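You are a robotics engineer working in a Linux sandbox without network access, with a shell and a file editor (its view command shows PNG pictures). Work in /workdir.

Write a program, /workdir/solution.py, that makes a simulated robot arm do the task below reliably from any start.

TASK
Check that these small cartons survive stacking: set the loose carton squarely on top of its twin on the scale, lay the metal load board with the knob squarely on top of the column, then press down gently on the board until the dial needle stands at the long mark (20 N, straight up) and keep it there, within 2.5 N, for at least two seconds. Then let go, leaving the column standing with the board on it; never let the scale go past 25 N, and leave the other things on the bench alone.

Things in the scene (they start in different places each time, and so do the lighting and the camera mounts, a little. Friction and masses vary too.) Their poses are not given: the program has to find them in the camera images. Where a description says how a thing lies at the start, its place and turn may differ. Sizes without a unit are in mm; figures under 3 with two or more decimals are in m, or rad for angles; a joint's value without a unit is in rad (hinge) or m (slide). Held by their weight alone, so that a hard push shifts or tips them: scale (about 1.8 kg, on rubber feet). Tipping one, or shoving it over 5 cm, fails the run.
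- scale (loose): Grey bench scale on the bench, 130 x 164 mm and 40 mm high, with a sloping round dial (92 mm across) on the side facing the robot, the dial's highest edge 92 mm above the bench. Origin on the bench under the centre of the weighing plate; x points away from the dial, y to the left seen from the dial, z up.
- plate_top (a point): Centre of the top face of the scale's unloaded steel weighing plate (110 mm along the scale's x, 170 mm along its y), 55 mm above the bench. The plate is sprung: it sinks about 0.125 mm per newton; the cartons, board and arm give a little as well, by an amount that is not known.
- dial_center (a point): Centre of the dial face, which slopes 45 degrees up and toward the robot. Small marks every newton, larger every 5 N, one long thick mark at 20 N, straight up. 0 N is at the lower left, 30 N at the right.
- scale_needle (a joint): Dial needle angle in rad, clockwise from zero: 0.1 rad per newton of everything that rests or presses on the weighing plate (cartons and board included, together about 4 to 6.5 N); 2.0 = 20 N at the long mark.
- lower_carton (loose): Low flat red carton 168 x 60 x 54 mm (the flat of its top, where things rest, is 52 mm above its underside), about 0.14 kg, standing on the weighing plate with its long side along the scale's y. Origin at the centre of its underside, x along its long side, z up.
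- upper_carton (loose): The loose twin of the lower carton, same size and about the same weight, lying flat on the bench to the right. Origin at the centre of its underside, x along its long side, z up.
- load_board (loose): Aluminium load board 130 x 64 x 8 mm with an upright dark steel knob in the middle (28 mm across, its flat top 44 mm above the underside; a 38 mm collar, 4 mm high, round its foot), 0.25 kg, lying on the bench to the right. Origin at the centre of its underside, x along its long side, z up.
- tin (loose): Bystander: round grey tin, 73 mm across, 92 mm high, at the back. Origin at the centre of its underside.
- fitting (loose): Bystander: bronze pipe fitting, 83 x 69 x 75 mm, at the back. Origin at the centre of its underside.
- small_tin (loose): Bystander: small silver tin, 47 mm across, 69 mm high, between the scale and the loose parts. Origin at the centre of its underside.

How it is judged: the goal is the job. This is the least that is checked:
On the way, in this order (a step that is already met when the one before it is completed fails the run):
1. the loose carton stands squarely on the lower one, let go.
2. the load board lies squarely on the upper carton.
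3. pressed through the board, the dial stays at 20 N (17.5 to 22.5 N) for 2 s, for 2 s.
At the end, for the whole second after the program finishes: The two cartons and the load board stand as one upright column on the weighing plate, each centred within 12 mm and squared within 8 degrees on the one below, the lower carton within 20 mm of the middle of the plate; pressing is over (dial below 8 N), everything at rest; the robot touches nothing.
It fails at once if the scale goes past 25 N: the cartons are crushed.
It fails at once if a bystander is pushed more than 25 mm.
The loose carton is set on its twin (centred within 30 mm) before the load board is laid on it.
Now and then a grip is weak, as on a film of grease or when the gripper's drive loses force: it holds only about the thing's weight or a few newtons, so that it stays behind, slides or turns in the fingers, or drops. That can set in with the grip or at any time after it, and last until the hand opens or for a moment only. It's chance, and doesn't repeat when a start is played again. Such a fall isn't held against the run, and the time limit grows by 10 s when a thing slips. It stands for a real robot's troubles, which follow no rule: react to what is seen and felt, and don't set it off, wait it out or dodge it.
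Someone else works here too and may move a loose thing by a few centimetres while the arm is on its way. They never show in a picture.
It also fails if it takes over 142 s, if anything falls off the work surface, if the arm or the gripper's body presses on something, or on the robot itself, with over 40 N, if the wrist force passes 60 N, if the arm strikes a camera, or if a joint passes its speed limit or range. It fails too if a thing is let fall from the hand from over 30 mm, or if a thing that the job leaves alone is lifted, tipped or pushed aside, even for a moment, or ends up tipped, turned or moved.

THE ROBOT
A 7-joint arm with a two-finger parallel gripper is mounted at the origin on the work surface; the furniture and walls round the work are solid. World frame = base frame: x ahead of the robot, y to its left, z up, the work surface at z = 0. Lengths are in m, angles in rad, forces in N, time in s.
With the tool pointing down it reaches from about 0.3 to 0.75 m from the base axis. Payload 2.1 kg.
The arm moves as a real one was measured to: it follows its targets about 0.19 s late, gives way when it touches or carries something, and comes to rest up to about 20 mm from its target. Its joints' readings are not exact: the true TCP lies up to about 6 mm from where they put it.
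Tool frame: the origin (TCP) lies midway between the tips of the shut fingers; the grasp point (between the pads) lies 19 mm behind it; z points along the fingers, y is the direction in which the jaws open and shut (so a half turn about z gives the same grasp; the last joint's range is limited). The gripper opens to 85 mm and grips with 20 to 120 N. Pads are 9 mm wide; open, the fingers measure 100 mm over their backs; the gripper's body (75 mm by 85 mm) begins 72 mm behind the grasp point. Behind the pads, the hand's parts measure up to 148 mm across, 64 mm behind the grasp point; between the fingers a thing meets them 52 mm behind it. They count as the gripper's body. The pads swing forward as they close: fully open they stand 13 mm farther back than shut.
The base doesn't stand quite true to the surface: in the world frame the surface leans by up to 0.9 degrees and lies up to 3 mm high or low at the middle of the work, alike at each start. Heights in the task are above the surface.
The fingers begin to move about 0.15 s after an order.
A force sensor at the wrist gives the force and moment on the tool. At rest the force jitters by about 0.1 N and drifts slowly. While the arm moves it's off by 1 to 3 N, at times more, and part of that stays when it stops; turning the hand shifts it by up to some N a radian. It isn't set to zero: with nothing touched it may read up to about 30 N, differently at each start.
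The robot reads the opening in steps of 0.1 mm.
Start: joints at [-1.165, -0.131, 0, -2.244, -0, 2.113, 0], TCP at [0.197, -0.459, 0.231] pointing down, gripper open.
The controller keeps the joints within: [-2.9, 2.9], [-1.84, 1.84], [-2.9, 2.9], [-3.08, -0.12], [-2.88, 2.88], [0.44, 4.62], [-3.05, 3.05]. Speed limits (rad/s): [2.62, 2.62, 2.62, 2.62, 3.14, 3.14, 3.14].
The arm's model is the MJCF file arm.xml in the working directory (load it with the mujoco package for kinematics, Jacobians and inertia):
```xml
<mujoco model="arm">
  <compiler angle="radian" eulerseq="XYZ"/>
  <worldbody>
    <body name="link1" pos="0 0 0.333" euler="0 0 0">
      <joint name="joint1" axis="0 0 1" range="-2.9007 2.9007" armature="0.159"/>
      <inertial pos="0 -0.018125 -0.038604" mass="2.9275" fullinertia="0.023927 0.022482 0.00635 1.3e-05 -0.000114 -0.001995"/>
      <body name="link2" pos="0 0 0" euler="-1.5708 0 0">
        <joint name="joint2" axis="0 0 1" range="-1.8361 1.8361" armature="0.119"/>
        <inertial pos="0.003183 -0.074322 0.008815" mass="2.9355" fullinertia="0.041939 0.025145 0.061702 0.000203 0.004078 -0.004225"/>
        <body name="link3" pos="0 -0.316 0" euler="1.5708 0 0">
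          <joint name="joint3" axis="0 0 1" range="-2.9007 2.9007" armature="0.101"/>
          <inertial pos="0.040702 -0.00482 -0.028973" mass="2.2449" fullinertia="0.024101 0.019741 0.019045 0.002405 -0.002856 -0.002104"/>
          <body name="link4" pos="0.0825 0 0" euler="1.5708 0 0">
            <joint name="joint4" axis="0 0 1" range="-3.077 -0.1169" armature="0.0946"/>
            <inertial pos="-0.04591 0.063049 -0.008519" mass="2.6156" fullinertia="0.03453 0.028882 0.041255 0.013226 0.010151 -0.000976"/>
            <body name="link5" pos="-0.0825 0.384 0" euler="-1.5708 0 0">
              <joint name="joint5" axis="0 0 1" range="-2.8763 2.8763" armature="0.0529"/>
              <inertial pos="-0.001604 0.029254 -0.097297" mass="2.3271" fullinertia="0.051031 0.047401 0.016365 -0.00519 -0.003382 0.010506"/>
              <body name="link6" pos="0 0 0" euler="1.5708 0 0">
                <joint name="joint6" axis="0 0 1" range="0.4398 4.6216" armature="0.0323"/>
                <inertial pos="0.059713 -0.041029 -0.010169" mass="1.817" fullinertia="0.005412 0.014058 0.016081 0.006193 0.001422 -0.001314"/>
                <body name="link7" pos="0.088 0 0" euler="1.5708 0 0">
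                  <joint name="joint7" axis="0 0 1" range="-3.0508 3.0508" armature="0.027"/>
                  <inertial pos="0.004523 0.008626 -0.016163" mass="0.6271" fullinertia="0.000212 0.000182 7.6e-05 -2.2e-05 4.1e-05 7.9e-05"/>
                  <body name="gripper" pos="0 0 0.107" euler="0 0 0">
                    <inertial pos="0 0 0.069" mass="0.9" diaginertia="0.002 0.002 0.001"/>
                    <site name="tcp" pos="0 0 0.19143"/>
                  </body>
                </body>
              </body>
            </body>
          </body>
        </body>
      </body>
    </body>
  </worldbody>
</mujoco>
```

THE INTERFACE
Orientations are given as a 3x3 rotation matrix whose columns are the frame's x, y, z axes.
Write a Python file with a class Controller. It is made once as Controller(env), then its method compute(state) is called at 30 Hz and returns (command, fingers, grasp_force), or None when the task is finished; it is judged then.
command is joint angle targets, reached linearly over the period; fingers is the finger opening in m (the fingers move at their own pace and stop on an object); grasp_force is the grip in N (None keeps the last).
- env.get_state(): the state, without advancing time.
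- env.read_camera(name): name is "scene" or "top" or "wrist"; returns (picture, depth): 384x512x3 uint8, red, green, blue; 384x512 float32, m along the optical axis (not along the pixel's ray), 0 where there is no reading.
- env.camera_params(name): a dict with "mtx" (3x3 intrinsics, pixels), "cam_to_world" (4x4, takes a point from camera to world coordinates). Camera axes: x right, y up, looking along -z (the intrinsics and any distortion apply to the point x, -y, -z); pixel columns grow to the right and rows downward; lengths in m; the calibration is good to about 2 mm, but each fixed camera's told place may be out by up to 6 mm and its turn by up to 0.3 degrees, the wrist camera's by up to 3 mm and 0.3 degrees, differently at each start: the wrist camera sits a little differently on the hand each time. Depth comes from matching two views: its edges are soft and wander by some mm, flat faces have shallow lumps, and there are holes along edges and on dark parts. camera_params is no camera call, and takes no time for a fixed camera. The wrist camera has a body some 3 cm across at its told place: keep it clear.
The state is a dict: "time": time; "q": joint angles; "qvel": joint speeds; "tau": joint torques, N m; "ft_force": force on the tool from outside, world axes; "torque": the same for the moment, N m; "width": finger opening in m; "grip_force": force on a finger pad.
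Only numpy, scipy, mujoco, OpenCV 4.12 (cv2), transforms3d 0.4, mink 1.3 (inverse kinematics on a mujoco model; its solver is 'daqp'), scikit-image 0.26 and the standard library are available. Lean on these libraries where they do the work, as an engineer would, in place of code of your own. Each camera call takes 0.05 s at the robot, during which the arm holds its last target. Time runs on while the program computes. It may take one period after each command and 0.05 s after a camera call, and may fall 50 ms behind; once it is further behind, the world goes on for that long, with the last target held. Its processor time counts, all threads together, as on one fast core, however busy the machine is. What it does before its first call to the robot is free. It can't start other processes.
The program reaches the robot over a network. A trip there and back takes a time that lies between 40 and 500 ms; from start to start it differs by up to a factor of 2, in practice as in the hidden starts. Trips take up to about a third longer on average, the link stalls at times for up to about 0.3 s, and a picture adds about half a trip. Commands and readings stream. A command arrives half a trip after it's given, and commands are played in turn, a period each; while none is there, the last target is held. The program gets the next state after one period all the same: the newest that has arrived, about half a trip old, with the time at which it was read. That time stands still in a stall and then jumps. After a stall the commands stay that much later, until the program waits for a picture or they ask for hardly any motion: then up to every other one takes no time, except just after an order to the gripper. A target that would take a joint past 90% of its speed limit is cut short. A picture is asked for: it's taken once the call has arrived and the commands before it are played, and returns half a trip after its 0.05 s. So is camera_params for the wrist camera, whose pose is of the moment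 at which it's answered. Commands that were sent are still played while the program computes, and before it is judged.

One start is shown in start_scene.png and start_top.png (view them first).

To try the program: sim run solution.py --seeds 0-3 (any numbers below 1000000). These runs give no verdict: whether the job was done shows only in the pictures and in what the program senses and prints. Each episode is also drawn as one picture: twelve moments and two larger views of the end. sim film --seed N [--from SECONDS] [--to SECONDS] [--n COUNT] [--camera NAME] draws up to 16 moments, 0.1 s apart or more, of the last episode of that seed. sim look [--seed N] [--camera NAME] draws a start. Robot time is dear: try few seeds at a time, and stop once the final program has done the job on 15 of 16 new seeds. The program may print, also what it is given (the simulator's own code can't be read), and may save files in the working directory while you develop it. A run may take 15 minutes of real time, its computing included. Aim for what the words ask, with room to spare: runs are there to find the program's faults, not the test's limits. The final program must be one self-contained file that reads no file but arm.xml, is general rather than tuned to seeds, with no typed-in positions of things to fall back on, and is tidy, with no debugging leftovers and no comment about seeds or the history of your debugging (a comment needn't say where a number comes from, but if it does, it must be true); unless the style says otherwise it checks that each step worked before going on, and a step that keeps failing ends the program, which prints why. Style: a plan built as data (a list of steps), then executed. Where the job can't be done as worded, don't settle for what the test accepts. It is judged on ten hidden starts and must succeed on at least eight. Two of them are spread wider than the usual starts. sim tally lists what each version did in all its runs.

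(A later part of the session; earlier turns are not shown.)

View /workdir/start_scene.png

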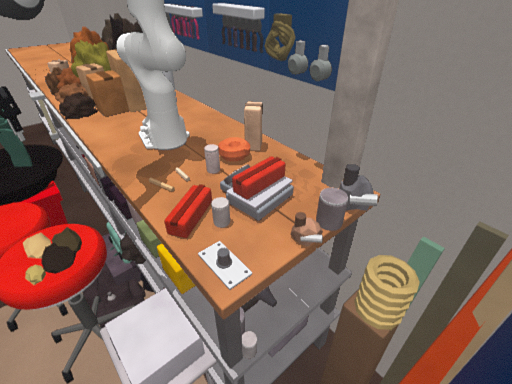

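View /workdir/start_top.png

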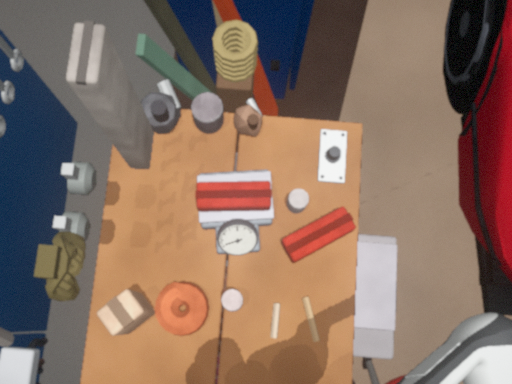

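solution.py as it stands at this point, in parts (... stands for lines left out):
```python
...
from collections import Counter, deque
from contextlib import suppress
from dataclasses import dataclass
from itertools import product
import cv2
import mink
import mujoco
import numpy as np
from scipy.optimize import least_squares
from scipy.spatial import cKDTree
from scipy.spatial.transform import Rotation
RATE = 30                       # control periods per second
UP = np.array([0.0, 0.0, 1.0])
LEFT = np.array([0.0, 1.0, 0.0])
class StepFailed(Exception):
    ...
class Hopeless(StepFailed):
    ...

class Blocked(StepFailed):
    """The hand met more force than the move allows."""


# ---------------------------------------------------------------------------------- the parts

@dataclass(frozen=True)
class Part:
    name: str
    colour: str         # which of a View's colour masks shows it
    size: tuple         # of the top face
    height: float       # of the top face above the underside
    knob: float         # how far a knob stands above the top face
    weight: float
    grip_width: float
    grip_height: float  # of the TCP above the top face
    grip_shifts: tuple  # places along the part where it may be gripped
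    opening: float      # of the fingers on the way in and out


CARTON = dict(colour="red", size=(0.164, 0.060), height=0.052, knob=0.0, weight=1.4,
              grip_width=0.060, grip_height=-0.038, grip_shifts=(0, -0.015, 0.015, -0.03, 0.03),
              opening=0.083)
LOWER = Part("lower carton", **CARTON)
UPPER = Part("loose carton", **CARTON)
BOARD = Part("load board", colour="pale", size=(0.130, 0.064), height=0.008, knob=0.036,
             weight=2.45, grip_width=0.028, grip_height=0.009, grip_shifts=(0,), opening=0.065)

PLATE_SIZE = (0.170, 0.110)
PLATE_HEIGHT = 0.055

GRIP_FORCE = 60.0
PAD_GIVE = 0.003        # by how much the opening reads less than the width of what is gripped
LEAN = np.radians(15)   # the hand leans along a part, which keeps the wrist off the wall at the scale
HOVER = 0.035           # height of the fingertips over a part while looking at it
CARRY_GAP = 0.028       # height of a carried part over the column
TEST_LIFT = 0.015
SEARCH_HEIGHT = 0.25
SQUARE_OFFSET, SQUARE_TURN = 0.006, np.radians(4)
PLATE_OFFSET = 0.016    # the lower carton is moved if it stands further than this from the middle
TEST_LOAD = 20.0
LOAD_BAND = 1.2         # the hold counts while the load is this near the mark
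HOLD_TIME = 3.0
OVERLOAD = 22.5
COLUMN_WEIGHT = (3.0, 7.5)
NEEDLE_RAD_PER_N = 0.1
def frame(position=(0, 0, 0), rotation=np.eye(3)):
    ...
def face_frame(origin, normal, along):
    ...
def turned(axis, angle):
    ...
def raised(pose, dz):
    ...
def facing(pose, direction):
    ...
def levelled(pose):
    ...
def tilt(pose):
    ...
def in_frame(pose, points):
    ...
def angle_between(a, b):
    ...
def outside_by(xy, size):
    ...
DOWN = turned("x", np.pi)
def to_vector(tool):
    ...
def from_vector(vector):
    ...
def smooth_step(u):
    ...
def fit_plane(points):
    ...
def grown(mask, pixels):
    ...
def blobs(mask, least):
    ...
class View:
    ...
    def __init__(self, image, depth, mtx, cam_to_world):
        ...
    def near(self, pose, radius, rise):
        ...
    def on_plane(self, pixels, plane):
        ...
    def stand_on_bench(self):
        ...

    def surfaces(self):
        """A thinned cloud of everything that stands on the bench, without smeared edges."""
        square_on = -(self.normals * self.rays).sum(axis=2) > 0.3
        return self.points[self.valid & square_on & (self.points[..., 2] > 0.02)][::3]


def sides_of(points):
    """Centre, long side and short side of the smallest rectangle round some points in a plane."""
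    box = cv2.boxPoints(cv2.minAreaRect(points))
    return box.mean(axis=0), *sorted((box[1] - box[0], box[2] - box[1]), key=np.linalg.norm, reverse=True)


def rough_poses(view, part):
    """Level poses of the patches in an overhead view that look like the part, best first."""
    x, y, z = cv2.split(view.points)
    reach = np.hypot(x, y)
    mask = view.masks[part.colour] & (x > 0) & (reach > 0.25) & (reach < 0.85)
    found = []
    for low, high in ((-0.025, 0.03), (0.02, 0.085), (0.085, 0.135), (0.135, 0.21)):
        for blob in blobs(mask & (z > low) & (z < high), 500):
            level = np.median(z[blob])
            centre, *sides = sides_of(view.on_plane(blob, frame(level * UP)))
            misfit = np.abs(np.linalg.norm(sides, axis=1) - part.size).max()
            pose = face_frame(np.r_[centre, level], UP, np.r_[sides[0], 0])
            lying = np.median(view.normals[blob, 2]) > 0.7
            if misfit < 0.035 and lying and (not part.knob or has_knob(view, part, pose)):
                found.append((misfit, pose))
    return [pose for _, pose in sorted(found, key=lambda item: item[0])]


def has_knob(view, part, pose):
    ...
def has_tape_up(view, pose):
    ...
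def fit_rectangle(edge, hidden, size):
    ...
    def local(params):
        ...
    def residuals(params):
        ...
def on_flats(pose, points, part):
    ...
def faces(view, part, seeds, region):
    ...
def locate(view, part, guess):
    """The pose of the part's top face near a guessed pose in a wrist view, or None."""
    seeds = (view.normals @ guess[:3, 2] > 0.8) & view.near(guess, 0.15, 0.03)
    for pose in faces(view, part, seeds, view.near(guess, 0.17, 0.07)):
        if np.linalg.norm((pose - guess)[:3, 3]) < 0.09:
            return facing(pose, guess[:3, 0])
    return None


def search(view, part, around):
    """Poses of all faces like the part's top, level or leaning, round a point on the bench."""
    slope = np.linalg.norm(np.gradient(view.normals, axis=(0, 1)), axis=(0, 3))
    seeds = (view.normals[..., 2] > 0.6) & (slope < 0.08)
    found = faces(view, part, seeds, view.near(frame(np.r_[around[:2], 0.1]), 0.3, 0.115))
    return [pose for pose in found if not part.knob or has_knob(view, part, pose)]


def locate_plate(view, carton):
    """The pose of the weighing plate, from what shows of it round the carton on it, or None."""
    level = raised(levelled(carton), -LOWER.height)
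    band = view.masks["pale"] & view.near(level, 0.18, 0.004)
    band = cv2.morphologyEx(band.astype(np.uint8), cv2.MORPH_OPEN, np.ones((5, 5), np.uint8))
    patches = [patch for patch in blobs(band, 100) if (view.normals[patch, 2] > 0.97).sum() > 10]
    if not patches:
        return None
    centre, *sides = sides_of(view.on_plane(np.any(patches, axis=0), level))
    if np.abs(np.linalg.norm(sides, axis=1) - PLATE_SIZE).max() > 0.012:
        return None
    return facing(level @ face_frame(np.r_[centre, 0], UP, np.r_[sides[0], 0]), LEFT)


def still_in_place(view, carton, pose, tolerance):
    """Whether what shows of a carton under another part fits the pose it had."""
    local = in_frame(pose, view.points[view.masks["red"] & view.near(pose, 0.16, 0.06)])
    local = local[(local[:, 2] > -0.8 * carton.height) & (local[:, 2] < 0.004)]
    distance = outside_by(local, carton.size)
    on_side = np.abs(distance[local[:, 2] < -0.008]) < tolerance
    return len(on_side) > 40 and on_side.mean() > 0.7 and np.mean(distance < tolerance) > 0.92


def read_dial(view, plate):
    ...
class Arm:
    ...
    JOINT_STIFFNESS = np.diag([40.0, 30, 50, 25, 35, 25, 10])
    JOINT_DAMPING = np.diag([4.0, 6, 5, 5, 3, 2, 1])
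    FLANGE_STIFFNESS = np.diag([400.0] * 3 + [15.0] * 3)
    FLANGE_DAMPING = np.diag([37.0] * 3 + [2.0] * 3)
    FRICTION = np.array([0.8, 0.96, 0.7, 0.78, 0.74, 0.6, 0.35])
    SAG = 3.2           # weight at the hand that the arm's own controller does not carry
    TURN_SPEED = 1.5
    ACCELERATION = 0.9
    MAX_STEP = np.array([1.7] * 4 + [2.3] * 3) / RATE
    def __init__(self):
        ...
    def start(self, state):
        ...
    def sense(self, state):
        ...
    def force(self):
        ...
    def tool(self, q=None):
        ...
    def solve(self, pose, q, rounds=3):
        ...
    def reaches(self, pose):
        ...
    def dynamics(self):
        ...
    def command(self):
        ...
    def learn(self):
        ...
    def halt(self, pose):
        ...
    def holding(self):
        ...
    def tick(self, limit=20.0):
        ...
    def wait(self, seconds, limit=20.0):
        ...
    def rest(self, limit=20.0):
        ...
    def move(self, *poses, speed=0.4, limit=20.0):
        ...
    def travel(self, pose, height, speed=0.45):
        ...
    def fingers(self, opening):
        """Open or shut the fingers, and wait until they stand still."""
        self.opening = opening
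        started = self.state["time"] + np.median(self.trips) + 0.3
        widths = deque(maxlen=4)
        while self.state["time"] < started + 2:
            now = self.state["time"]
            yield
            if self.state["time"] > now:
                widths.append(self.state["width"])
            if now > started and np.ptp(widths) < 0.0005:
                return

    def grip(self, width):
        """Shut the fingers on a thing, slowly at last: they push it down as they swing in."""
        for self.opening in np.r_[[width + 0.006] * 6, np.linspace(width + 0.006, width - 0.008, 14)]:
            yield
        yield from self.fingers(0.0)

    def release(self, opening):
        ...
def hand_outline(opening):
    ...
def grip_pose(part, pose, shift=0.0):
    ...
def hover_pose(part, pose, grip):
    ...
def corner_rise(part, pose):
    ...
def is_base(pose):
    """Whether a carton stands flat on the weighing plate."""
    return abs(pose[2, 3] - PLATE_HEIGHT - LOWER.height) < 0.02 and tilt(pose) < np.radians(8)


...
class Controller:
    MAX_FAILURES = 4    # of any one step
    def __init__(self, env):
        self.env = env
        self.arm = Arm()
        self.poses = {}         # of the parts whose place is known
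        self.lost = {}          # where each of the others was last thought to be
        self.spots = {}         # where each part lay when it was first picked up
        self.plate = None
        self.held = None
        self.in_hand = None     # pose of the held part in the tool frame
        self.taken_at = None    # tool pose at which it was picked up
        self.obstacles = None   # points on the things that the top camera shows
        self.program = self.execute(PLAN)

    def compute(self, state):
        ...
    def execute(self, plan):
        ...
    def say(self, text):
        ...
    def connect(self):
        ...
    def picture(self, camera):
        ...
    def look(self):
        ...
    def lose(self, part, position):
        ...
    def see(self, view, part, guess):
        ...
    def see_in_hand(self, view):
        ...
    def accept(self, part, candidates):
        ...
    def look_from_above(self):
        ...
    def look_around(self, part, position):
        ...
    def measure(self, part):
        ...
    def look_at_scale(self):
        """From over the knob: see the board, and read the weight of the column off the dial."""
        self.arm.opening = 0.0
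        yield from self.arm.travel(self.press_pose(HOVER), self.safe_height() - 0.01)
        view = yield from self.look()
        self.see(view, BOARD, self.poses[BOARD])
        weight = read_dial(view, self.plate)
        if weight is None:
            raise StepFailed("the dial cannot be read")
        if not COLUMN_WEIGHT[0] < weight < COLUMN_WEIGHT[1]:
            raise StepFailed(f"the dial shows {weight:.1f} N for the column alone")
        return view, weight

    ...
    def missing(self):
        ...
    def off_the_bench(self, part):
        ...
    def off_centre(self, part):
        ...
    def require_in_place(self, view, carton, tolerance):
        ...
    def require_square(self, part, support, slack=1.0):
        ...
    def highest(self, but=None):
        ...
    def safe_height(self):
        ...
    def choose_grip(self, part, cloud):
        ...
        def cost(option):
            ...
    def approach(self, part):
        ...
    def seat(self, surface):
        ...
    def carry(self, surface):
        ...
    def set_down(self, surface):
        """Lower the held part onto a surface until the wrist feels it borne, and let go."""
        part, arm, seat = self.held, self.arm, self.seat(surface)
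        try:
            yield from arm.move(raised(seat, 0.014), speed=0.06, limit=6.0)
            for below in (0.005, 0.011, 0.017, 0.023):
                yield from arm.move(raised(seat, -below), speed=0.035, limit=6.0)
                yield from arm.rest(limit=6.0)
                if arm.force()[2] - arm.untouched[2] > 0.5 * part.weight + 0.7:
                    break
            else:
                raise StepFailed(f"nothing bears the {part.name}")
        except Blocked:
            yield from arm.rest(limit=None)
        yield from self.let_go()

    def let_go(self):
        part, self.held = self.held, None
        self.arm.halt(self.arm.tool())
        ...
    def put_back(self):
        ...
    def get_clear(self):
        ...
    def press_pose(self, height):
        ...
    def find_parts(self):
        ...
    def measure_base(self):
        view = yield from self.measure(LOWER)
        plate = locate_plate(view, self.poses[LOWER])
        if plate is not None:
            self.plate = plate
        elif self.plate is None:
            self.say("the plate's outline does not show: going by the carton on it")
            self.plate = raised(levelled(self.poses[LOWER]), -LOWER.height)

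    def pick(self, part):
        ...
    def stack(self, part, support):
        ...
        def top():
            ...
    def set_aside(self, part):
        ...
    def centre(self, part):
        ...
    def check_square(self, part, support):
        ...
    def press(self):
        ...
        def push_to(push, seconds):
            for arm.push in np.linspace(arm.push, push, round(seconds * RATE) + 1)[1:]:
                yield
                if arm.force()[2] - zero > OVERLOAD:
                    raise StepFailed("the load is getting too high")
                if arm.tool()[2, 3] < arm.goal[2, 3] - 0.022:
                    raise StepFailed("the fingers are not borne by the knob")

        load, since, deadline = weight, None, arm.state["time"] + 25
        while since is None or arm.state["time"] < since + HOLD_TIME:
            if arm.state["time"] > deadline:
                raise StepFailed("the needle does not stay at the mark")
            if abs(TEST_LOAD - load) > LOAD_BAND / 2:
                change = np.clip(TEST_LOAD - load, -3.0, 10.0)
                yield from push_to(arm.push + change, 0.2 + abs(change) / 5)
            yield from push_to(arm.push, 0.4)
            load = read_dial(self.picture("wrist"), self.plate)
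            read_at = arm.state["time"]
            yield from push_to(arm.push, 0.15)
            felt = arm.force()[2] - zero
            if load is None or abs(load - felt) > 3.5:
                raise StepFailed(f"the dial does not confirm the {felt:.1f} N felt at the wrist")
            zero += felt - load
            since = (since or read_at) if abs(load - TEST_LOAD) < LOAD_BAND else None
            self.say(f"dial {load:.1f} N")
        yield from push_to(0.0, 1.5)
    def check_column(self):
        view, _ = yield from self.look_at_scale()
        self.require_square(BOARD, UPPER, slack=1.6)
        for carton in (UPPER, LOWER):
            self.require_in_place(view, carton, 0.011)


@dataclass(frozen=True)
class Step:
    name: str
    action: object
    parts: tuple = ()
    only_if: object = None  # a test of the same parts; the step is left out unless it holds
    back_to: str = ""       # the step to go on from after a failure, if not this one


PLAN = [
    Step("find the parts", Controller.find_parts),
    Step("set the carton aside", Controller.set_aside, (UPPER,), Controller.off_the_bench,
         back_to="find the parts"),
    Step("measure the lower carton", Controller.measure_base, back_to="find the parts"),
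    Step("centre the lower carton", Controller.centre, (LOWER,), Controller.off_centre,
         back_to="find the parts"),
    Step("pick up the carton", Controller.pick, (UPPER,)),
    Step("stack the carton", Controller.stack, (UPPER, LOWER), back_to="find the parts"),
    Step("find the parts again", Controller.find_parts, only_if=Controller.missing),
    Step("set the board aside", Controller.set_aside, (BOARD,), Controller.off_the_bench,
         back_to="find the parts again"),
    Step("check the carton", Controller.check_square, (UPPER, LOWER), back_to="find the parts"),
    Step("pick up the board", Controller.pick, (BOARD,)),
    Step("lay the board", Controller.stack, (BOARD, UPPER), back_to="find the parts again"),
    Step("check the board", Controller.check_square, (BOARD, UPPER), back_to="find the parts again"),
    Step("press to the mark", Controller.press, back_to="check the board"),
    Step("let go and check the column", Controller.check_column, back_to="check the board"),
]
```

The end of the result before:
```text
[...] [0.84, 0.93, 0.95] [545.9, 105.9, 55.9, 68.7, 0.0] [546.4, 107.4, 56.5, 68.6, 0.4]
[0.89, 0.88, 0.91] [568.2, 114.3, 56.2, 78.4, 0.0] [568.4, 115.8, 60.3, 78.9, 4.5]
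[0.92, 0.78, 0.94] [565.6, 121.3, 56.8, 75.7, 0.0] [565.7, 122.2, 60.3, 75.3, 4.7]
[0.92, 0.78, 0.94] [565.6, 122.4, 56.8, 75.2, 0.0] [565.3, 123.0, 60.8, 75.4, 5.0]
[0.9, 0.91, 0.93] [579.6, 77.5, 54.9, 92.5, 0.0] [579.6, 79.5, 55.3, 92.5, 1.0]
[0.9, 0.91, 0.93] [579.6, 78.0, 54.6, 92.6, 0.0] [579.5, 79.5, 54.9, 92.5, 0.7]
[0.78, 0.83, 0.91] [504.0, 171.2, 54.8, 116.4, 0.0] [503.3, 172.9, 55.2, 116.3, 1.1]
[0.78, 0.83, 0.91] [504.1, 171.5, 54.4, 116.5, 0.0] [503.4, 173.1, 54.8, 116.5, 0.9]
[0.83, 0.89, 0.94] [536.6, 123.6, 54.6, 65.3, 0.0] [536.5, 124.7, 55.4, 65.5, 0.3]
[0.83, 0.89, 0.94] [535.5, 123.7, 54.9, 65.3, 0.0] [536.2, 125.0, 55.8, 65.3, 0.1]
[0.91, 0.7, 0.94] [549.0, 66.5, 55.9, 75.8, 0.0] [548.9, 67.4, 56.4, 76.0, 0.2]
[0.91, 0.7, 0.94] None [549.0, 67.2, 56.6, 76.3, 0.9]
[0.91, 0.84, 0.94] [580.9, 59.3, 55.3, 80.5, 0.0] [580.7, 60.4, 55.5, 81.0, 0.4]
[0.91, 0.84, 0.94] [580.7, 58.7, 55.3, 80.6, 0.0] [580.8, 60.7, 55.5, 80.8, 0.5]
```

```bash
cd /workdir; python - <<'EOF'
s=open('solution.py').read()
def rep(a,b):
    global s
    assert s.count(a)==1,(s.count(a),a); s=s.replace(a,b)
def between(a,b,new):
    global s
    i=s.index(a); j=s.index(b,i) if b else len(s); s=s[:i]+new+s[j:]
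rep("[blob, 2]) > 0.7","[blob, 2]) > 0.4")
between("def locate_plate","def still_in_place","")
between("def sides_of","def rough_poses","")
rep('''            centre, *sides = sides_of(view.on_plane(blob, frame(level * UP)))
''','''            box = cv2.boxPoints(cv2.minAreaRect(view.on_plane(blob, frame(level * UP))))
            sides = sorted((box[1] - box[0], box[2] - box[1]), key=np.linalg.norm, reverse=True)
''')
rep("np.r_[centre, level]","np.r_[box.mean(axis=0), level]")
between("@dataclass(frozen=True)\nclass Part","GRIP_FORCE = ",'''@dataclass(frozen=True)
class Part:
    name: str
    colour: str                 # which of a View's colour masks shows it
    size: tuple                 # of the top face
    height: float               # of the top face above the underside
    knob: float = 0.0           # how far a knob stands above the top face
    weight: float = 0.0
    grip_width: float = 0.0
    grip_height: float = 0.0    # of the TCP above the top face
    grip_shifts: tuple = (0,)   # places along the part where it may be gripped
    opening: float = 0.0        # of the fingers on the way in and out


CARTON = dict(colour="red", size=(0.164, 0.060), height=0.052, weight=1.4, grip_width=0.060,
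              grip_height=-0.038, grip_shifts=(0, -0.015, 0.015, -0.03, 0.03), opening=0.083)
LOWER = Part("lower carton", **CARTON)
UPPER = Part("loose carton", **CARTON)
BOARD = Part("load board", colour="pale", size=(0.130, 0.064), height=0.008, knob=0.036,
             weight=2.45, grip_width=0.028, grip_height=0.009, opening=0.065)
PLATE = Part("weighing plate", colour="pale", size=(0.170, 0.110), height=0.055)

''')
s=s.replace("PLATE_HEIGHT","PLATE.height")
between("        plate = locate_plate(view","    def pick(",'''        under = raised(levelled(self.poses[LOWER]), -LOWER.height)
        plate = locate(view, PLATE, under)
        if plate is not None:
            self.plate = levelled(raised(plate, (under - plate)[2, 3]))
        elif self.plate is None:
            self.say("the plate's outline does not show: going by the carton on it")
            self.plate = under

''')
rep("view.near(guess, 0.15, 0.03)","view.near(guess, 0.15, 0.035)")
between('''        self.opening = opening
        started''',"    def grip(",'''        self.opening = opening
        widths = deque(maxlen=4)
        deadline = self.state["time"] + 3
        while self.state["time"] < deadline:
            before = self.state["time"]
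            yield
            if self.state["time"] > before:
                widths.append(self.state["width"])
            gripping = opening < self.state["width"] and self.state["grip_force"] > GRIP_FORCE / 2
            arrived = gripping or abs(self.state["width"] - opening) < 0.003
            if arrived and len(widths) == widths.maxlen and np.ptp(widths) < 0.0005:
                return

''')
rep('"""Open or shut the fingers, and wait until they stand still."""','"""Open or shut the fingers, and wait until they stand at the opening or on a thing."""')
rep('''        except Blocked:
            yield from arm.rest(limit=None)
        yield from self.let_go()
''','''        except Blocked:
            yield from arm.rest(limit=None)
            self.see_in_hand(self.picture("wrist"))
            if self.poses[part][2, 3] - part.height - surface[2, 3] > 0.008:
                raise StepFailed(f"something stops the {part.name} on its way down") from None
        yield from self.let_go()
''')
rep('''        if weight is None:
            raise StepFailed("the dial cannot be read")
''','''        if weight is None:
            self.say("the dial cannot be read: taking the parts' nominal weights")
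            weight = LOWER.weight + UPPER.weight + BOARD.weight
''')
rep('''            if load is None or abs(load - felt) > 3.5:
                raise StepFailed(f"the dial does not confirm the {felt:.1f} N felt at the wrist")
            zero += felt - load
            since = (since or read_at) if abs(load - TEST_LOAD) < LOAD_BAND else None
            self.say(f"dial {load:.1f} N")
''','''            load = felt if shown is None else shown
            self.say(f"load {load:.1f} N by the {'wrist sensor' if shown is None else 'dial'}")
            if abs(load - felt) > 2.5:
                raise StepFailed(f"the dial does not agree with the {felt:.1f} N felt at the wrist")
            zero += felt - load
            since = (since or read_at) if abs(load - TEST_LOAD) < LOAD_BAND else None
''')
rep('load = read_dial(self.picture','shown = read_dial(self.picture')
rep('''        self.obstacles = None   # points''','''        self.wrist_mtx = self.wrist_mount = self.parked = None
        self.obstacles = None   # points''')
rep('''        for self.opening in np.r_[[width + 0.006] * 6, np.linspace(width + 0.006, width - 0.008, 14)]:
            yield
''','''        for margin in np.r_[[0.006] * 6, np.linspace(0.006, -0.008, 14)]:
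            self.opening = width + margin
            yield
''')
rep('''            for arm.push in np.linspace(arm.push, push, round(seconds * RATE) + 1)[1:]:
                yield
''','''            for value in np.linspace(arm.push, push, round(seconds * RATE) + 1)[1:]:
                arm.push = value
                yield
''')
open('solution.py','w').write(s)
EOF
cat solution.py; awk 'length>110' solution.py
```

```text
"""Stack two cartons and a load board on a scale, press them to 20 N, and let go.

The job is the list PLAN at the end of the file.  Every step is a generator that yields once per
control period and checks its own result; a failed step sends the plan back to the step it names.

Poses are 4x4 matrices in the world frame.  A part's pose is that of its top face: origin in the
middle, x along the long side, z up.
"""
from collections import Counter, deque
from contextlib import suppress
from dataclasses import dataclass
from itertools import product

import cv2
import mink
import mujoco
import numpy as np
from scipy.optimize import least_squares
from scipy.spatial import cKDTree
from scipy.spatial.transform import Rotation

RATE = 30                       # control periods per second
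UP = np.array([0.0, 0.0, 1.0])
LEFT = np.array([0.0, 1.0, 0.0])


class StepFailed(Exception):
    """A step did not have the result it should have."""


class Hopeless(StepFailed):
    """Trying again would not help."""


class Blocked(StepFailed):
    """The hand met more force than the move allows."""


# ---------------------------------------------------------------------------------- the parts

@dataclass(frozen=True)
class Part:
    name: str
    colour: str                 # which of a View's colour masks shows it
    size: tuple                 # of the top face
    height: float               # of the top face above the underside
    knob: float = 0.0           # how far a knob stands above the top face
    weight: float = 0.0
    grip_width: float = 0.0
    grip_height: float = 0.0    # of the TCP above the top face
    grip_shifts: tuple = (0,)   # places along the part where it may be gripped
    opening: float = 0.0        # of the fingers on the way in and out


CARTON = dict(colour="red", size=(0.164, 0.060), height=0.052, weight=1.4, grip_width=0.060,
              grip_height=-0.038, grip_shifts=(0, -0.015, 0.015, -0.03, 0.03), opening=0.083)
LOWER = Part("lower carton", **CARTON)
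UPPER = Part("loose carton", **CARTON)
BOARD = Part("load board", colour="pale", size=(0.130, 0.064), height=0.008, knob=0.036,
             weight=2.45, grip_width=0.028, grip_height=0.009, opening=0.065)
PLATE = Part("weighing plate", colour="pale", size=(0.170, 0.110), height=0.055)

GRIP_FORCE = 60.0
PAD_GIVE = 0.003        # by how much the opening reads less than the width of what is gripped
LEAN = np.radians(15)   # the hand leans along a part, which keeps the wrist off the wall at the scale
HOVER = 0.035           # height of the fingertips over a part while looking at it
CARRY_GAP = 0.028       # height of a carried part over the column
TEST_LIFT = 0.015
SEARCH_HEIGHT = 0.25
SQUARE_OFFSET, SQUARE_TURN = 0.006, np.radians(4)
PLATE_OFFSET = 0.016    # the lower carton is moved if it stands further than this from the middle

TEST_LOAD = 20.0
LOAD_BAND = 1.2         # the hold counts while the load is this near the mark
HOLD_TIME = 3.0
OVERLOAD = 22.5
COLUMN_WEIGHT = (3.0, 7.5)
NEEDLE_RAD_PER_N = 0.1


# ----------------------------------------------------------------------------------- geometry

def frame(position=(0, 0, 0), rotation=np.eye(3)):
    pose = np.eye(4)
    pose[:3, :3], pose[:3, 3] = rotation, position
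    return pose


def face_frame(origin, normal, along):
    """The pose with its z along `normal` and its x as near `along` as that allows."""
    y = np.cross(normal, along)
    y /= np.linalg.norm(y)
    return frame(origin, np.column_stack([np.cross(y, normal), y, normal]))


def turned(axis, angle):
    return frame(rotation=Rotation.from_euler(axis, angle).as_matrix())


def raised(pose, dz):
    return frame(dz * UP) @ pose


def facing(pose, direction):
    """The same rectangle, turned half round if its x points against `direction`."""
    return pose if pose[:3, 0] @ direction >= 0 else pose @ turned("z", np.pi)


def levelled(pose):
    return face_frame(pose[:3, 3], UP, pose[:3, 0])


def tilt(pose):
    return np.arccos(min(1.0, abs(pose[2, 2])))


def in_frame(pose, points):
    return (points - pose[:3, 3]) @ pose[:3, :3]


def angle_between(a, b):
    return Rotation.from_matrix(a[:3, :3].T @ b[:3, :3]).magnitude()


def outside_by(xy, size):
    """Signed distance of points from a centred rectangle, negative inside it."""
    return (np.abs(xy[..., :2]) - np.array(size) / 2).max(axis=-1)


DOWN = turned("x", np.pi)


def to_vector(tool):
    """Position, yaw, pitch and roll of a tool pose; all angles are zero pointing straight down."""
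    return np.r_[tool[:3, 3], Rotation.from_matrix((tool @ DOWN)[:3, :3]).as_euler("ZYX")]


def from_vector(vector):
    return frame(vector[:3], Rotation.from_euler("ZYX", vector[3:]).as_matrix()) @ DOWN


def smooth_step(u):
    u = np.clip(u, 0, 1)
    return u ** 3 * (10 - 15 * u + 6 * u * u)


def fit_plane(points):
    """A point on the plane that most of the points lie in, and its upward normal."""
    points = points[::max(1, len(points) // 1500)].astype(float)
    inliers = points
    for _ in range(4):
        centre = inliers.mean(axis=0)
        normal = np.linalg.eigh(np.cov(inliers.T))[1][:, 0]
        distance = np.abs((points - centre) @ normal)
        inliers = points[distance <= max(0.003, np.median(distance))]
    return centre, normal * np.sign(normal[2])


# ------------------------------------------------------------------------------------- vision

def grown(mask, pixels):
    return cv2.dilate(mask.astype(np.uint8), np.ones((2 * pixels + 1,) * 2, np.uint8)) > 0


def blobs(mask, least):
    """The connected patches of a mask that have at least `least` pixels, largest first."""
    _, labels, stats, _ = cv2.connectedComponentsWithStats(mask.astype(np.uint8))
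    areas = stats[1:, cv2.CC_STAT_AREA]
    return [labels == i + 1 for i in np.argsort(-areas) if areas[i] >= least]


class View:
    """One picture, with a world point, a surface normal and a colour class for each pixel."""

    def __init__(self, image, depth, mtx, cam_to_world):
        self.image, self.mtx, self.camera = image, np.array(mtx), np.array(cam_to_world)
        self.eye = self.camera[:3, 3].astype(np.float32)
        depth = np.where(depth > 0, depth, cv2.medianBlur(depth, 5))
        self.valid = depth > 0
        rows, cols = np.indices(depth.shape, dtype=np.float32)
        to_ray = self.camera[:3, :3] @ np.diag([1, -1, -1]) @ np.linalg.inv(self.mtx)
        self.rays = cv2.transform(cv2.merge([cols, rows, np.ones_like(rows)]), to_ray)
        self.points = self.eye + self.rays * depth[..., None]

        soft = cv2.GaussianBlur(self.points, (0, 0), 2)
        normals = np.cross(cv2.Sobel(soft, -1, 0, 1), cv2.Sobel(soft, -1, 1, 0))
        self.normals = normals / (np.linalg.norm(normals, axis=2, keepdims=True) + 1e-12)

        hue, saturation, value = cv2.split(cv2.cvtColor(image, cv2.COLOR_RGB2HSV))
        self.masks = {"red": self.valid & ((hue <= 7) | (hue >= 174)) & (saturation > 90) & (value > 25),
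                      "pale": self.valid & (saturation < 75) & (value > 50)}

    def near(self, pose, radius, rise):
        """Mask of the points within `radius` of a pose's z axis and `rise` of its xy plane."""
        x, y, z = cv2.split(cv2.transform(self.points, np.linalg.inv(pose)[:3]))
        return (np.hypot(x, y) < radius) & (np.abs(z) < rise)

    def on_plane(self, pixels, plane):
        """Where the rays of some pixels meet the xy plane of a pose, in that pose's x and y."""
        eye, rays = in_frame(plane, self.eye), self.rays[pixels] @ plane[:3, :3]
        return (eye[:2] - rays[:, :2] * eye[2] / rays[:, 2:]).astype(np.float32)

    def stand_on_bench(self):
        """Take out the error in the camera's told height, so that the bench lies at zero."""
        z = self.points[..., 2]
        error = np.median(z[self.valid & (np.abs(z) < 0.03)])
        z -= error
        self.eye[2] -= error

    def surfaces(self):
        """A thinned cloud of everything that stands on the bench, without smeared edges."""
        square_on = -(self.normals * self.rays).sum(axis=2) > 0.3
        return self.points[self.valid & square_on & (self.points[..., 2] > 0.02)][::3]


def rough_poses(view, part):
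    """Level poses of the patches in an overhead view that look like the part, best first."""
    x, y, z = cv2.split(view.points)
    reach = np.hypot(x, y)
    mask = view.masks[part.colour] & (x > 0) & (reach > 0.25) & (reach < 0.85)
    found = []
    for low, high in ((-0.025, 0.03), (0.02, 0.085), (0.085, 0.135), (0.135, 0.21)):
        for blob in blobs(mask & (z > low) & (z < high), 500):
            level = np.median(z[blob])
            box = cv2.boxPoints(cv2.minAreaRect(view.on_plane(blob, frame(level * UP))))
            sides = sorted((box[1] - box[0], box[2] - box[1]), key=np.linalg.norm, reverse=True)
            misfit = np.abs(np.linalg.norm(sides, axis=1) - part.size).max()
            pose = face_frame(np.r_[box.mean(axis=0), level], UP, np.r_[sides[0], 0])
            lying = np.median(view.normals[blob, 2]) > 0.4
            if misfit < 0.035 and lying and (not part.knob or has_knob(view, part, pose)):
                found.append((misfit, pose))
    return [pose for _, pose in sorted(found, key=lambda item: item[0])]


def has_knob(view, part, pose):
    around = view.valid & view.near(pose, 0.025, 1.5 * part.knob)
    return (in_frame(pose, view.points[around])[:, 2] > 0.3 * part.knob).sum() > 12


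def has_tape_up(view, pose):
    """Whether the raised tape that runs along a carton's top shows on this face."""
    local = in_frame(pose, view.points[view.masks["red"] & view.near(pose, 0.07, 0.006)])
    across, height = np.abs(local[:, 1]), local[:, 2]
    tape, beside = height[across < 0.006], height[(across > 0.014) & (across < 0.022)]
    return min(len(tape), len(beside)) > 20 and np.median(tape) - np.median(beside) > 0.0008


def fit_rectangle(edge, hidden, size):
    """Fit a rectangle of known size to a face's outline; returns (x, y, angle) or None.

    `edge` points lie on the rectangle.  `hidden` ones, where the view of the face is cut off,
    only have to lie inside it.  A common margin absorbs the softness of the depth edges.
    """
    outline = np.vstack([edge, hidden])

    def local(params):
        c, s = np.cos(params[2]), np.sin(params[2])
        return (outline - params[:2]) @ np.array([[c, -s], [s, c]])

    def residuals(params):
        distance = outside_by(local(params), size) - params[3]
        distance[len(edge):] = np.maximum(distance[len(edge):], 0)
        return np.r_[distance, 2 * params[3]]

    centre, sides, degrees = cv2.minAreaRect(outline)
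    starts = []
    for quarter, end in product((0, 1), (-1, 1)):
        angle = np.radians(degrees + 90 * quarter)
        slack = end * (size[0] - sides[quarter]) / 2
        starts.append(np.r_[centre + slack * np.array([np.cos(angle), np.sin(angle)]), angle, 0])
    fits = [least_squares(residuals, start, loss="soft_l1", f_scale=0.0015, max_nfev=15,
                          x_scale=[1, 1, 20, 1]) for start in starts]
    best = min(fits, key=lambda fit: fit.cost)
    gaps = np.abs(np.abs(local(best.x)[:len(edge)]) - np.array(size) / 2 - best.x[3])
    on_end, on_side = (gaps < 0.003).sum(axis=0)
    if on_end < 8 or on_side < 15 or abs(best.x[3]) > 0.005 or np.mean(np.abs(best.fun) < 0.004) < 0.8:
        return None
    return best.x[:3]


def on_flats(pose, points, part):
    """Refine a face's tilt and height on the flat strips between its middle and its edges."""
    local = in_frame(pose, points)
    flats = (outside_by(local, part.size) < -0.007) & (np.abs(local[:, 1]) > 0.013)
    if min((flats & (local[:, 1] * side > 0)).sum() for side in (-1, 1)) < 50:
        return pose
    centre, normal = fit_plane(points[flats])
    return face_frame(pose[:3, 3] + normal * (normal @ (centre - pose[:3, 3])), normal, pose[:3, 0])


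def faces(view, part, seeds, region):
    """Poses of the faces of the part's size that grow out of the patches of `seeds` in a wrist view."""
    region = region & view.masks[part.colour]
    for seed in blobs(seeds & region, 300)[:8]:
        face = seed
        for _ in range(3):
            centre, normal = fit_plane(view.points[face])
            height = (view.points - centre.astype(np.float32)) @ normal.astype(np.float32)
            patches = blobs(region & (np.abs(height) < 0.004), 300)
            face = max(patches, key=lambda patch: (patch & seed).sum(), default=seed)
        contours, _ = cv2.findContours(face.astype(np.uint8), cv2.RETR_EXTERNAL, cv2.CHAIN_APPROX_NONE)
        cols, rows = max(contours, key=len)[::3, 0].T
        cover = view.valid & (height > 0.007)
        cover[[0, -1]] = cover[:, [0, -1]] = True
        is_edge = (grown(view.valid & (height < -0.004), 4) & ~grown(cover, 5))[rows, cols]
        plane = face_frame(centre, normal, LEFT)
        outline = view.on_plane((rows, cols), raised(plane, -0.002))
        fit = fit_rectangle(outline[is_edge], outline[~is_edge], part.size)
        if fit is not None:
            yield on_flats(plane @ frame((*fit[:2], 0)) @ turned("z", fit[2]), view.points[face], part)


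def locate(view, part, guess):
    """The pose of the part's top face near a guessed pose in a wrist view, or None."""
    seeds = (view.normals @ guess[:3, 2] > 0.8) & view.near(guess, 0.15, 0.035)
    for pose in faces(view, part, seeds, view.near(guess, 0.17, 0.07)):
        if np.linalg.norm((pose - guess)[:3, 3]) < 0.09:
            return facing(pose, guess[:3, 0])
    return None


def search(view, part, around):
    """Poses of all faces like the part's top, level or leaning, round a point on the bench."""
    slope = np.linalg.norm(np.gradient(view.normals, axis=(0, 1)), axis=(0, 3))
    seeds = (view.normals[..., 2] > 0.6) & (slope < 0.08)
    found = faces(view, part, seeds, view.near(frame(np.r_[around[:2], 0.1]), 0.3, 0.115))
    return [pose for pose in found if not part.knob or has_knob(view, part, pose)]


def still_in_place(view, carton, pose, tolerance):
    """Whether what shows of a carton under another part fits the pose it had."""
    local = in_frame(pose, view.points[view.masks["red"] & view.near(pose, 0.16, 0.06)])
    local = local[(local[:, 2] > -0.8 * carton.height) & (local[:, 2] < 0.004)]
    distance = outside_by(local, carton.size)
    on_side = np.abs(distance[local[:, 2] < -0.008]) < tolerance
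    return len(on_side) > 40 and on_side.mean() > 0.7 and np.mean(distance < tolerance) > 0.92


def read_dial(view, plate):
    """The load that the needle shows, or None.  The plate's pose has x to the left, y to the dial."""
    expected = (plate[:3, 1] + UP) / np.sqrt(2)
    in_front = view.near(plate @ frame((0, 0.1, 0.005)), 0.08, 0.05)
    sloping = view.masks["pale"] & in_front & (view.normals @ expected > 0.93)
    patches = blobs(grown(sloping, 2), 800)
    if not patches:
        return None
    centre, normal = fit_plane(view.points[patches[0] & sloping])
    dial = face_frame(centre, normal, UP)
< truncated lines 349-729 >
...been handled lies or leans on something."""
        pose = self.poses[part]
        return part in self.spots and (pose[2, 3] > part.height + 0.018 or tilt(pose) > np.radians(8))

    def off_centre(self, part):
        pose = facing(levelled(self.poses[part]), self.plate[:3, 0])
        return (np.linalg.norm((pose - self.plate)[:2, 3]) > PLATE_OFFSET
                or angle_between(pose, self.plate) > np.radians(15))

    def require_in_place(self, view, carton, tolerance):
        if not still_in_place(view, carton, self.poses[carton], tolerance):
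            raise StepFailed(f"the {carton.name} has shifted")

    def require_square(self, part, support, slack=1.0):
        below = levelled(self.poses[support])
        pose = facing(self.poses[part], below[:3, 0])
        offset, turn = in_frame(below, pose[:3, 3]), angle_between(levelled(pose), below)
        off_centre, off_height = np.hypot(*offset[:2]), offset[2] - part.height
        report = (f"the {part.name} is {1000 * off_centre:.1f} mm and {np.degrees(turn):.1f} deg "
                  f"off the {support.name}")
        if off_centre > slack * SQUARE_OFFSET or turn > slack * SQUARE_TURN or abs(off_height) > 0.01:
            raise StepFailed(report)
        self.say(report)

    # Handling

    def highest(self, but=None):
        return max((pose[2, 3] + corner_rise(part, pose) + part.knob
                    for part, pose in self.poses.items() if part is not but), default=0)

    def safe_height(self):
        return self.highest() + 0.045

    def choose_grip(self, part, cloud):
        """The grip that best keeps the hand clear of other things, within the arm's reach."""
        pose = self.poses[part]
        tops = [(self.poses[other] @ [x * other.size[0], y * other.size[1], 0, 1])[:3]
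                for other in self.poses if other is not part
                for x, y in product(np.linspace(-0.5, 0.5, 12), np.linspace(-0.5, 0.5, 5))]
        cloud = cloud[outside_by(in_frame(pose, cloud), part.size) > 0.008]
        others = cKDTree(np.vstack([cloud, self.obstacles[self.obstacles[:, 2] > 0.2], *tops]))
        outline = hand_outline(part.opening)

        def cost(option):
            grip, shift = option
            gap = others.query(outline @ grip[:3, :3].T + grip[:3, 3], distance_upper_bound=0.03)[0].min()
            yaw = to_vector(grip)[3]
            turning = abs(yaw - to_vector(self.arm.goal)[3]) + abs(yaw - np.pi / 4)
            return max(0, 0.018 - gap) + 0.15 * abs(shift) + 0.001 * turning + 0.02 * tilt(grip)

        options = [(grip_pose(part, pose @ turned("z", turn), shift), shift)
                   for turn, shift in product((0, np.pi), part.grip_shifts)]
        for grip, _ in sorted(options, key=cost):
            if self.arm.reaches(grip):
                return grip
        raise StepFailed(f"the {part.name} is out of reach")

    def approach(self, part):
        """Hover over a part until it is seen right under the fingers; returns the grip for it."""
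        arm = self.arm
        arm.opening = part.opening
        grip = self.choose_grip(part, self.obstacles)
        for _ in range(4):
            yield from arm.travel(hover_pose(part, self.poses[part], grip), self.safe_height())
            view = yield from self.look()
            pose = self.see(view, part, self.poses[part])
            cloud = view.surfaces()
            aimed, grip = grip, self.choose_grip(part, cloud[in_frame(arm.tool(), cloud)[:, 2] > 0.005])
            if np.linalg.norm((grip - aimed)[:2, 3]) < 0.018 and angle_between(grip, aimed) < 0.2:
                if not (has_knob(view, part, pose) if part.knob else has_tape_up(view, pose)):
                    raise Hopeless(f"the {part.name} has rolled over, and this program cannot right it")
                return grip
        raise StepFailed(f"the {part.name} does not stay in one place")

    def seat(self, surface):
        """The tool pose at which the held part lies squarely on a level surface."""
        return raised(surface, self.held.height) @ np.linalg.inv(self.in_hand)

    def carry(self, surface):
        """Bring the held part over a surface, passing above the other parts, and look at it."""
        part, seat = self.held, self.seat(surface)
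        hang = seat[2, 3] - surface[2, 3] + corner_rise(part, self.poses[part])
        height = max(self.highest(but=part), PLATE.height + LOWER.height) + CARRY_GAP + hang
        yield from self.arm.travel(raised(seat, CARRY_GAP), height, speed=0.35)
        view = yield from self.look()
        self.see_in_hand(view)
        return view

    def set_down(self, surface):
        """Lower the held part onto a surface until the wrist feels it borne, and let go."""
        part, arm, seat = self.held, self.arm, self.seat(surface)
        try:
            yield from arm.move(raised(seat, 0.014), speed=0.06, limit=6.0)
            for below in (0.005, 0.011, 0.017, 0.023):
                yield from arm.move(raised(seat, -below), speed=0.035, limit=6.0)
                yield from arm.rest(limit=6.0)
                if arm.force()[2] - arm.untouched[2] > 0.5 * part.weight + 0.7:
                    break
            else:
                raise StepFailed(f"nothing bears the {part.name}")
        except Blocked:
            yield from arm.rest(limit=None)
            self.see_in_hand(self.picture("wrist"))
            if self.poses[part][2, 3] - part.height - surface[2, 3] > 0.008:
                raise StepFailed(f"something stops the {part.name} on its way down") from None
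        yield from self.let_go()

    def let_go(self):
        part, self.held = self.held, None
        self.arm.halt(self.arm.tool())
        self.poses[part] = self.arm.goal @ self.in_hand
        yield from self.arm.release(part.opening)

    def put_back(self):
        """Return the held part to where it was picked up."""
        arm = self.arm
        if np.linalg.norm((arm.goal - self.taken_at)[:2, 3]) > 0.01:
            yield from arm.travel(raised(self.taken_at, 0.04), self.safe_height() + 0.05, speed=0.3)
            yield from arm.rest()
            arm.learn()
        with suppress(Blocked):
            yield from arm.move(self.taken_at, speed=0.04, limit=6.0)
        yield from arm.rest(limit=None)
        yield from self.let_go()

    def get_clear(self):
        """After a failure: stop pressing, put back what is still held, and back away upward."""
        arm = self.arm
        arm.push = 0.0
        if arm.holding():
            with suppress(StepFailed):
                yield from self.put_back()
        if self.held and not arm.holding():
            self.lose(self.held, arm.tool()[:3, 3])
            self.held, arm.held_width, arm.payload, arm.opening = None, None, 0.0, self.held.opening
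        yield from arm.move(raised(arm.goal, np.clip(SEARCH_HEIGHT - arm.goal[2, 3], 0, 0.06)), limit=None)
        yield from arm.rest(limit=None)
        arm.untouched = arm.force()

    def press_pose(self, height):
        """Shut fingertips `height` over the knob, the wrist camera on the side of the dial."""
        board = facing(self.poses[BOARD], LEFT)
        return face_frame((board @ [0, 0, BOARD.knob + height, 1])[:3], UP, -board[:3, 1]) @ DOWN

    # The steps

    def find_parts(self):
        """Find every part whose place is not known."""
        for part in self.missing():
            if part in self.lost:
                yield from self.look_around(part, self.lost[part])
        if self.missing():
            yield from self.look_from_above()
        for part in self.missing():
            if LOWER in self.poses:
                yield from self.look_around(part, self.poses[LOWER][:3, 3] - 0.22 * LEFT)
            if part not in self.poses:
                raise StepFailed(f"the {part.name} is nowhere to be seen right side up")

    def measure_base(self):
        view = yield from self.measure(LOWER)
        under = raised(levelled(self.poses[LOWER]), -LOWER.height)
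        plate = locate(view, PLATE, under)
        if plate is not None:
            self.plate = levelled(raised(plate, (under - plate)[2, 3]))
        elif self.plate is None:
            self.say("the plate's outline does not show: going by the carton on it")
            self.plate = under

    def pick(self, part):
        """Grip a part and lift it a little, to see that it comes along."""
        arm = self.arm
        yield from self.find_parts()
        grip = yield from self.approach(part)
        pose = facing(self.poses[part], grip[:3, 0])
        yield from arm.move(frame(-0.012 * pose[:3, 2]) @ hover_pose(part, pose, grip), grip,
                            speed=0.1, limit=7.0)
        yield from arm.rest(limit=7.0)
        if np.linalg.norm((arm.tool() - grip)[:3, 3]) > 0.003:
            arm.learn()
            yield from arm.rest(limit=7.0)
        yield from arm.grip(part.grip_width)
        width = arm.state["width"]
        if abs(width + PAD_GIVE - part.grip_width) > 0.006:
            yield from arm.release(part.opening)
            raise StepFailed(f"the fingers shut to {1000 * width:.0f} mm")

        self.spots.setdefault(part, raised(levelled(pose), -part.height))
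        self.held, self.in_hand = part, np.linalg.inv(arm.tool()) @ pose
        self.taken_at, arm.held_width, arm.payload = grip, width, part.weight
        yield from arm.move(raised(grip, TEST_LIFT), speed=0.06)
        sunk, swung = self.see_in_hand((yield from self.look()))
        if sunk > 0.005 or swung > np.radians(15):
            raise StepFailed(f"the {part.name} slides in the fingers")
        if arm.state["grip_force"] < GRIP_FORCE / 2:
            raise StepFailed(f"the grip on the {part.name} is weak")

    def stack(self, part, support):
        """Carry the held part over its support, and set it down squarely."""
        def top():
            return levelled(facing(self.poses[support], LEFT))

        view = yield from self.carry(top())
        if not still_in_place(view, support, self.poses[support], 0.005):
            self.say(f"the {support.name} may have moved: looking at it from the side")
            yield from self.arm.move(frame(0.075 * top()[:3, 1]) @ self.arm.goal)
            self.see((yield from self.look()), support, self.poses[support])
            if support is not LOWER:
                self.require_square(support, LOWER, slack=1.4)
            elif self.off_centre(LOWER):
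                raise StepFailed("the lower carton is not in the middle of the plate")
            yield from self.carry(top())
        yield from self.set_down(top())

    def set_aside(self, part):
        yield from self.pick(part)
        yield from self.carry(self.spots[part])
        yield from self.set_down(self.spots[part])

    def centre(self, part):
        yield from self.pick(part)
        yield from self.carry(self.plate)
        yield from self.set_down(self.plate)
        yield from self.measure_base()
        if self.off_centre(part):
            raise StepFailed(f"the {part.name} is still not in the middle of the plate")

    def check_square(self, part, support):
        yield from self.find_parts()
        view = yield from self.measure(part)
        self.require_square(part, support)
        self.require_in_place(view, support, 0.007)

    def press(self):
        """Press on the knob in shrinking steps until the needle is at the mark, and hold it there."""
        arm = self.arm
        _, weight = yield from self.look_at_scale()
        yield from arm.move(self.press_pose(0.015), self.press_pose(0.0), speed=0.04, limit=8.0)
        zero = arm.untouched[2] - weight

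        def push_to(push, seconds):
            for value in np.linspace(arm.push, push, round(seconds * RATE) + 1)[1:]:
                arm.push = value
                yield
                if arm.force()[2] - zero > OVERLOAD:
                    raise StepFailed("the load is getting too high")
                if arm.tool()[2, 3] < arm.goal[2, 3] - 0.022:
                    raise StepFailed("the fingers are not borne by the knob")

        load, since, deadline = weight, None, arm.state["time"] + 25
        while since is None or arm.state["time"] < since + HOLD_TIME:
            if arm.state["time"] > deadline:
                raise StepFailed("the needle does not stay at the mark")
            if abs(TEST_LOAD - load) > LOAD_BAND / 2:
                change = np.clip(TEST_LOAD - load, -3.0, 10.0)
                yield from push_to(arm.push + change, 0.2 + abs(change) / 5)
            yield from push_to(arm.push, 0.4)
            shown = read_dial(self.picture("wrist"), self.plate)
            read_at = arm.state["time"]
            yield from push_to(arm.push, 0.15)
            felt = arm.force()[2] - zero
            load = felt if shown is None else shown
            self.say(f"load {load:.1f} N by the {'wrist sensor' if shown is None else 'dial'}")
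            if abs(load - felt) > 2.5:
                raise StepFailed(f"the dial does not agree with the {felt:.1f} N felt at the wrist")
            zero += felt - load
            since = (since or read_at) if abs(load - TEST_LOAD) < LOAD_BAND else None
        yield from push_to(0.0, 1.5)

    def check_column(self):
        view, _ = yield from self.look_at_scale()
        self.require_square(BOARD, UPPER, slack=1.6)
        for carton in (UPPER, LOWER):
            self.require_in_place(view, carton, 0.011)


@dataclass(frozen=True)
class Step:
    name: str
    action: object
    parts: tuple = ()
    only_if: object = None  # a test of the same parts; the step is left out unless it holds
    back_to: str = ""       # the step to go on from after a failure, if not this one


PLAN = [
    Step("find the parts", Controller.find_parts),
    Step("set the carton aside", Controller.set_aside, (UPPER,), Controller.off_the_bench,
         back_to="find the parts"),
    Step("measure the lower carton", Controller.measure_base, back_to="find the parts"),
    Step("centre the lower carton", Controller.centre, (LOWER,), Controller.off_centre,
         back_to="find the parts"),
    Step("pick up the carton", Controller.pick, (UPPER,)),
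    Step("stack the carton", Controller.stack, (UPPER, LOWER), back_to="find the parts"),
    Step("find the parts again", Controller.find_parts, only_if=Controller.missing),
    Step("set the board aside", Controller.set_aside, (BOARD,), Controller.off_the_bench,
         back_to="find the parts again"),
    Step("check the carton", Controller.check_square, (UPPER, LOWER), back_to="find the parts"),
    Step("pick up the board", Controller.pick, (BOARD,)),
    Step("lay the board", Controller.stack, (BOARD, UPPER), back_to="find the parts again"),
    Step("check the board", Controller.check_square, (BOARD, UPPER), back_to="find the parts again"),
    Step("press to the mark", Controller.press, back_to="check the board"),
    Step("let go and check the column", Controller.check_column, back_to="check the board"),
]
```

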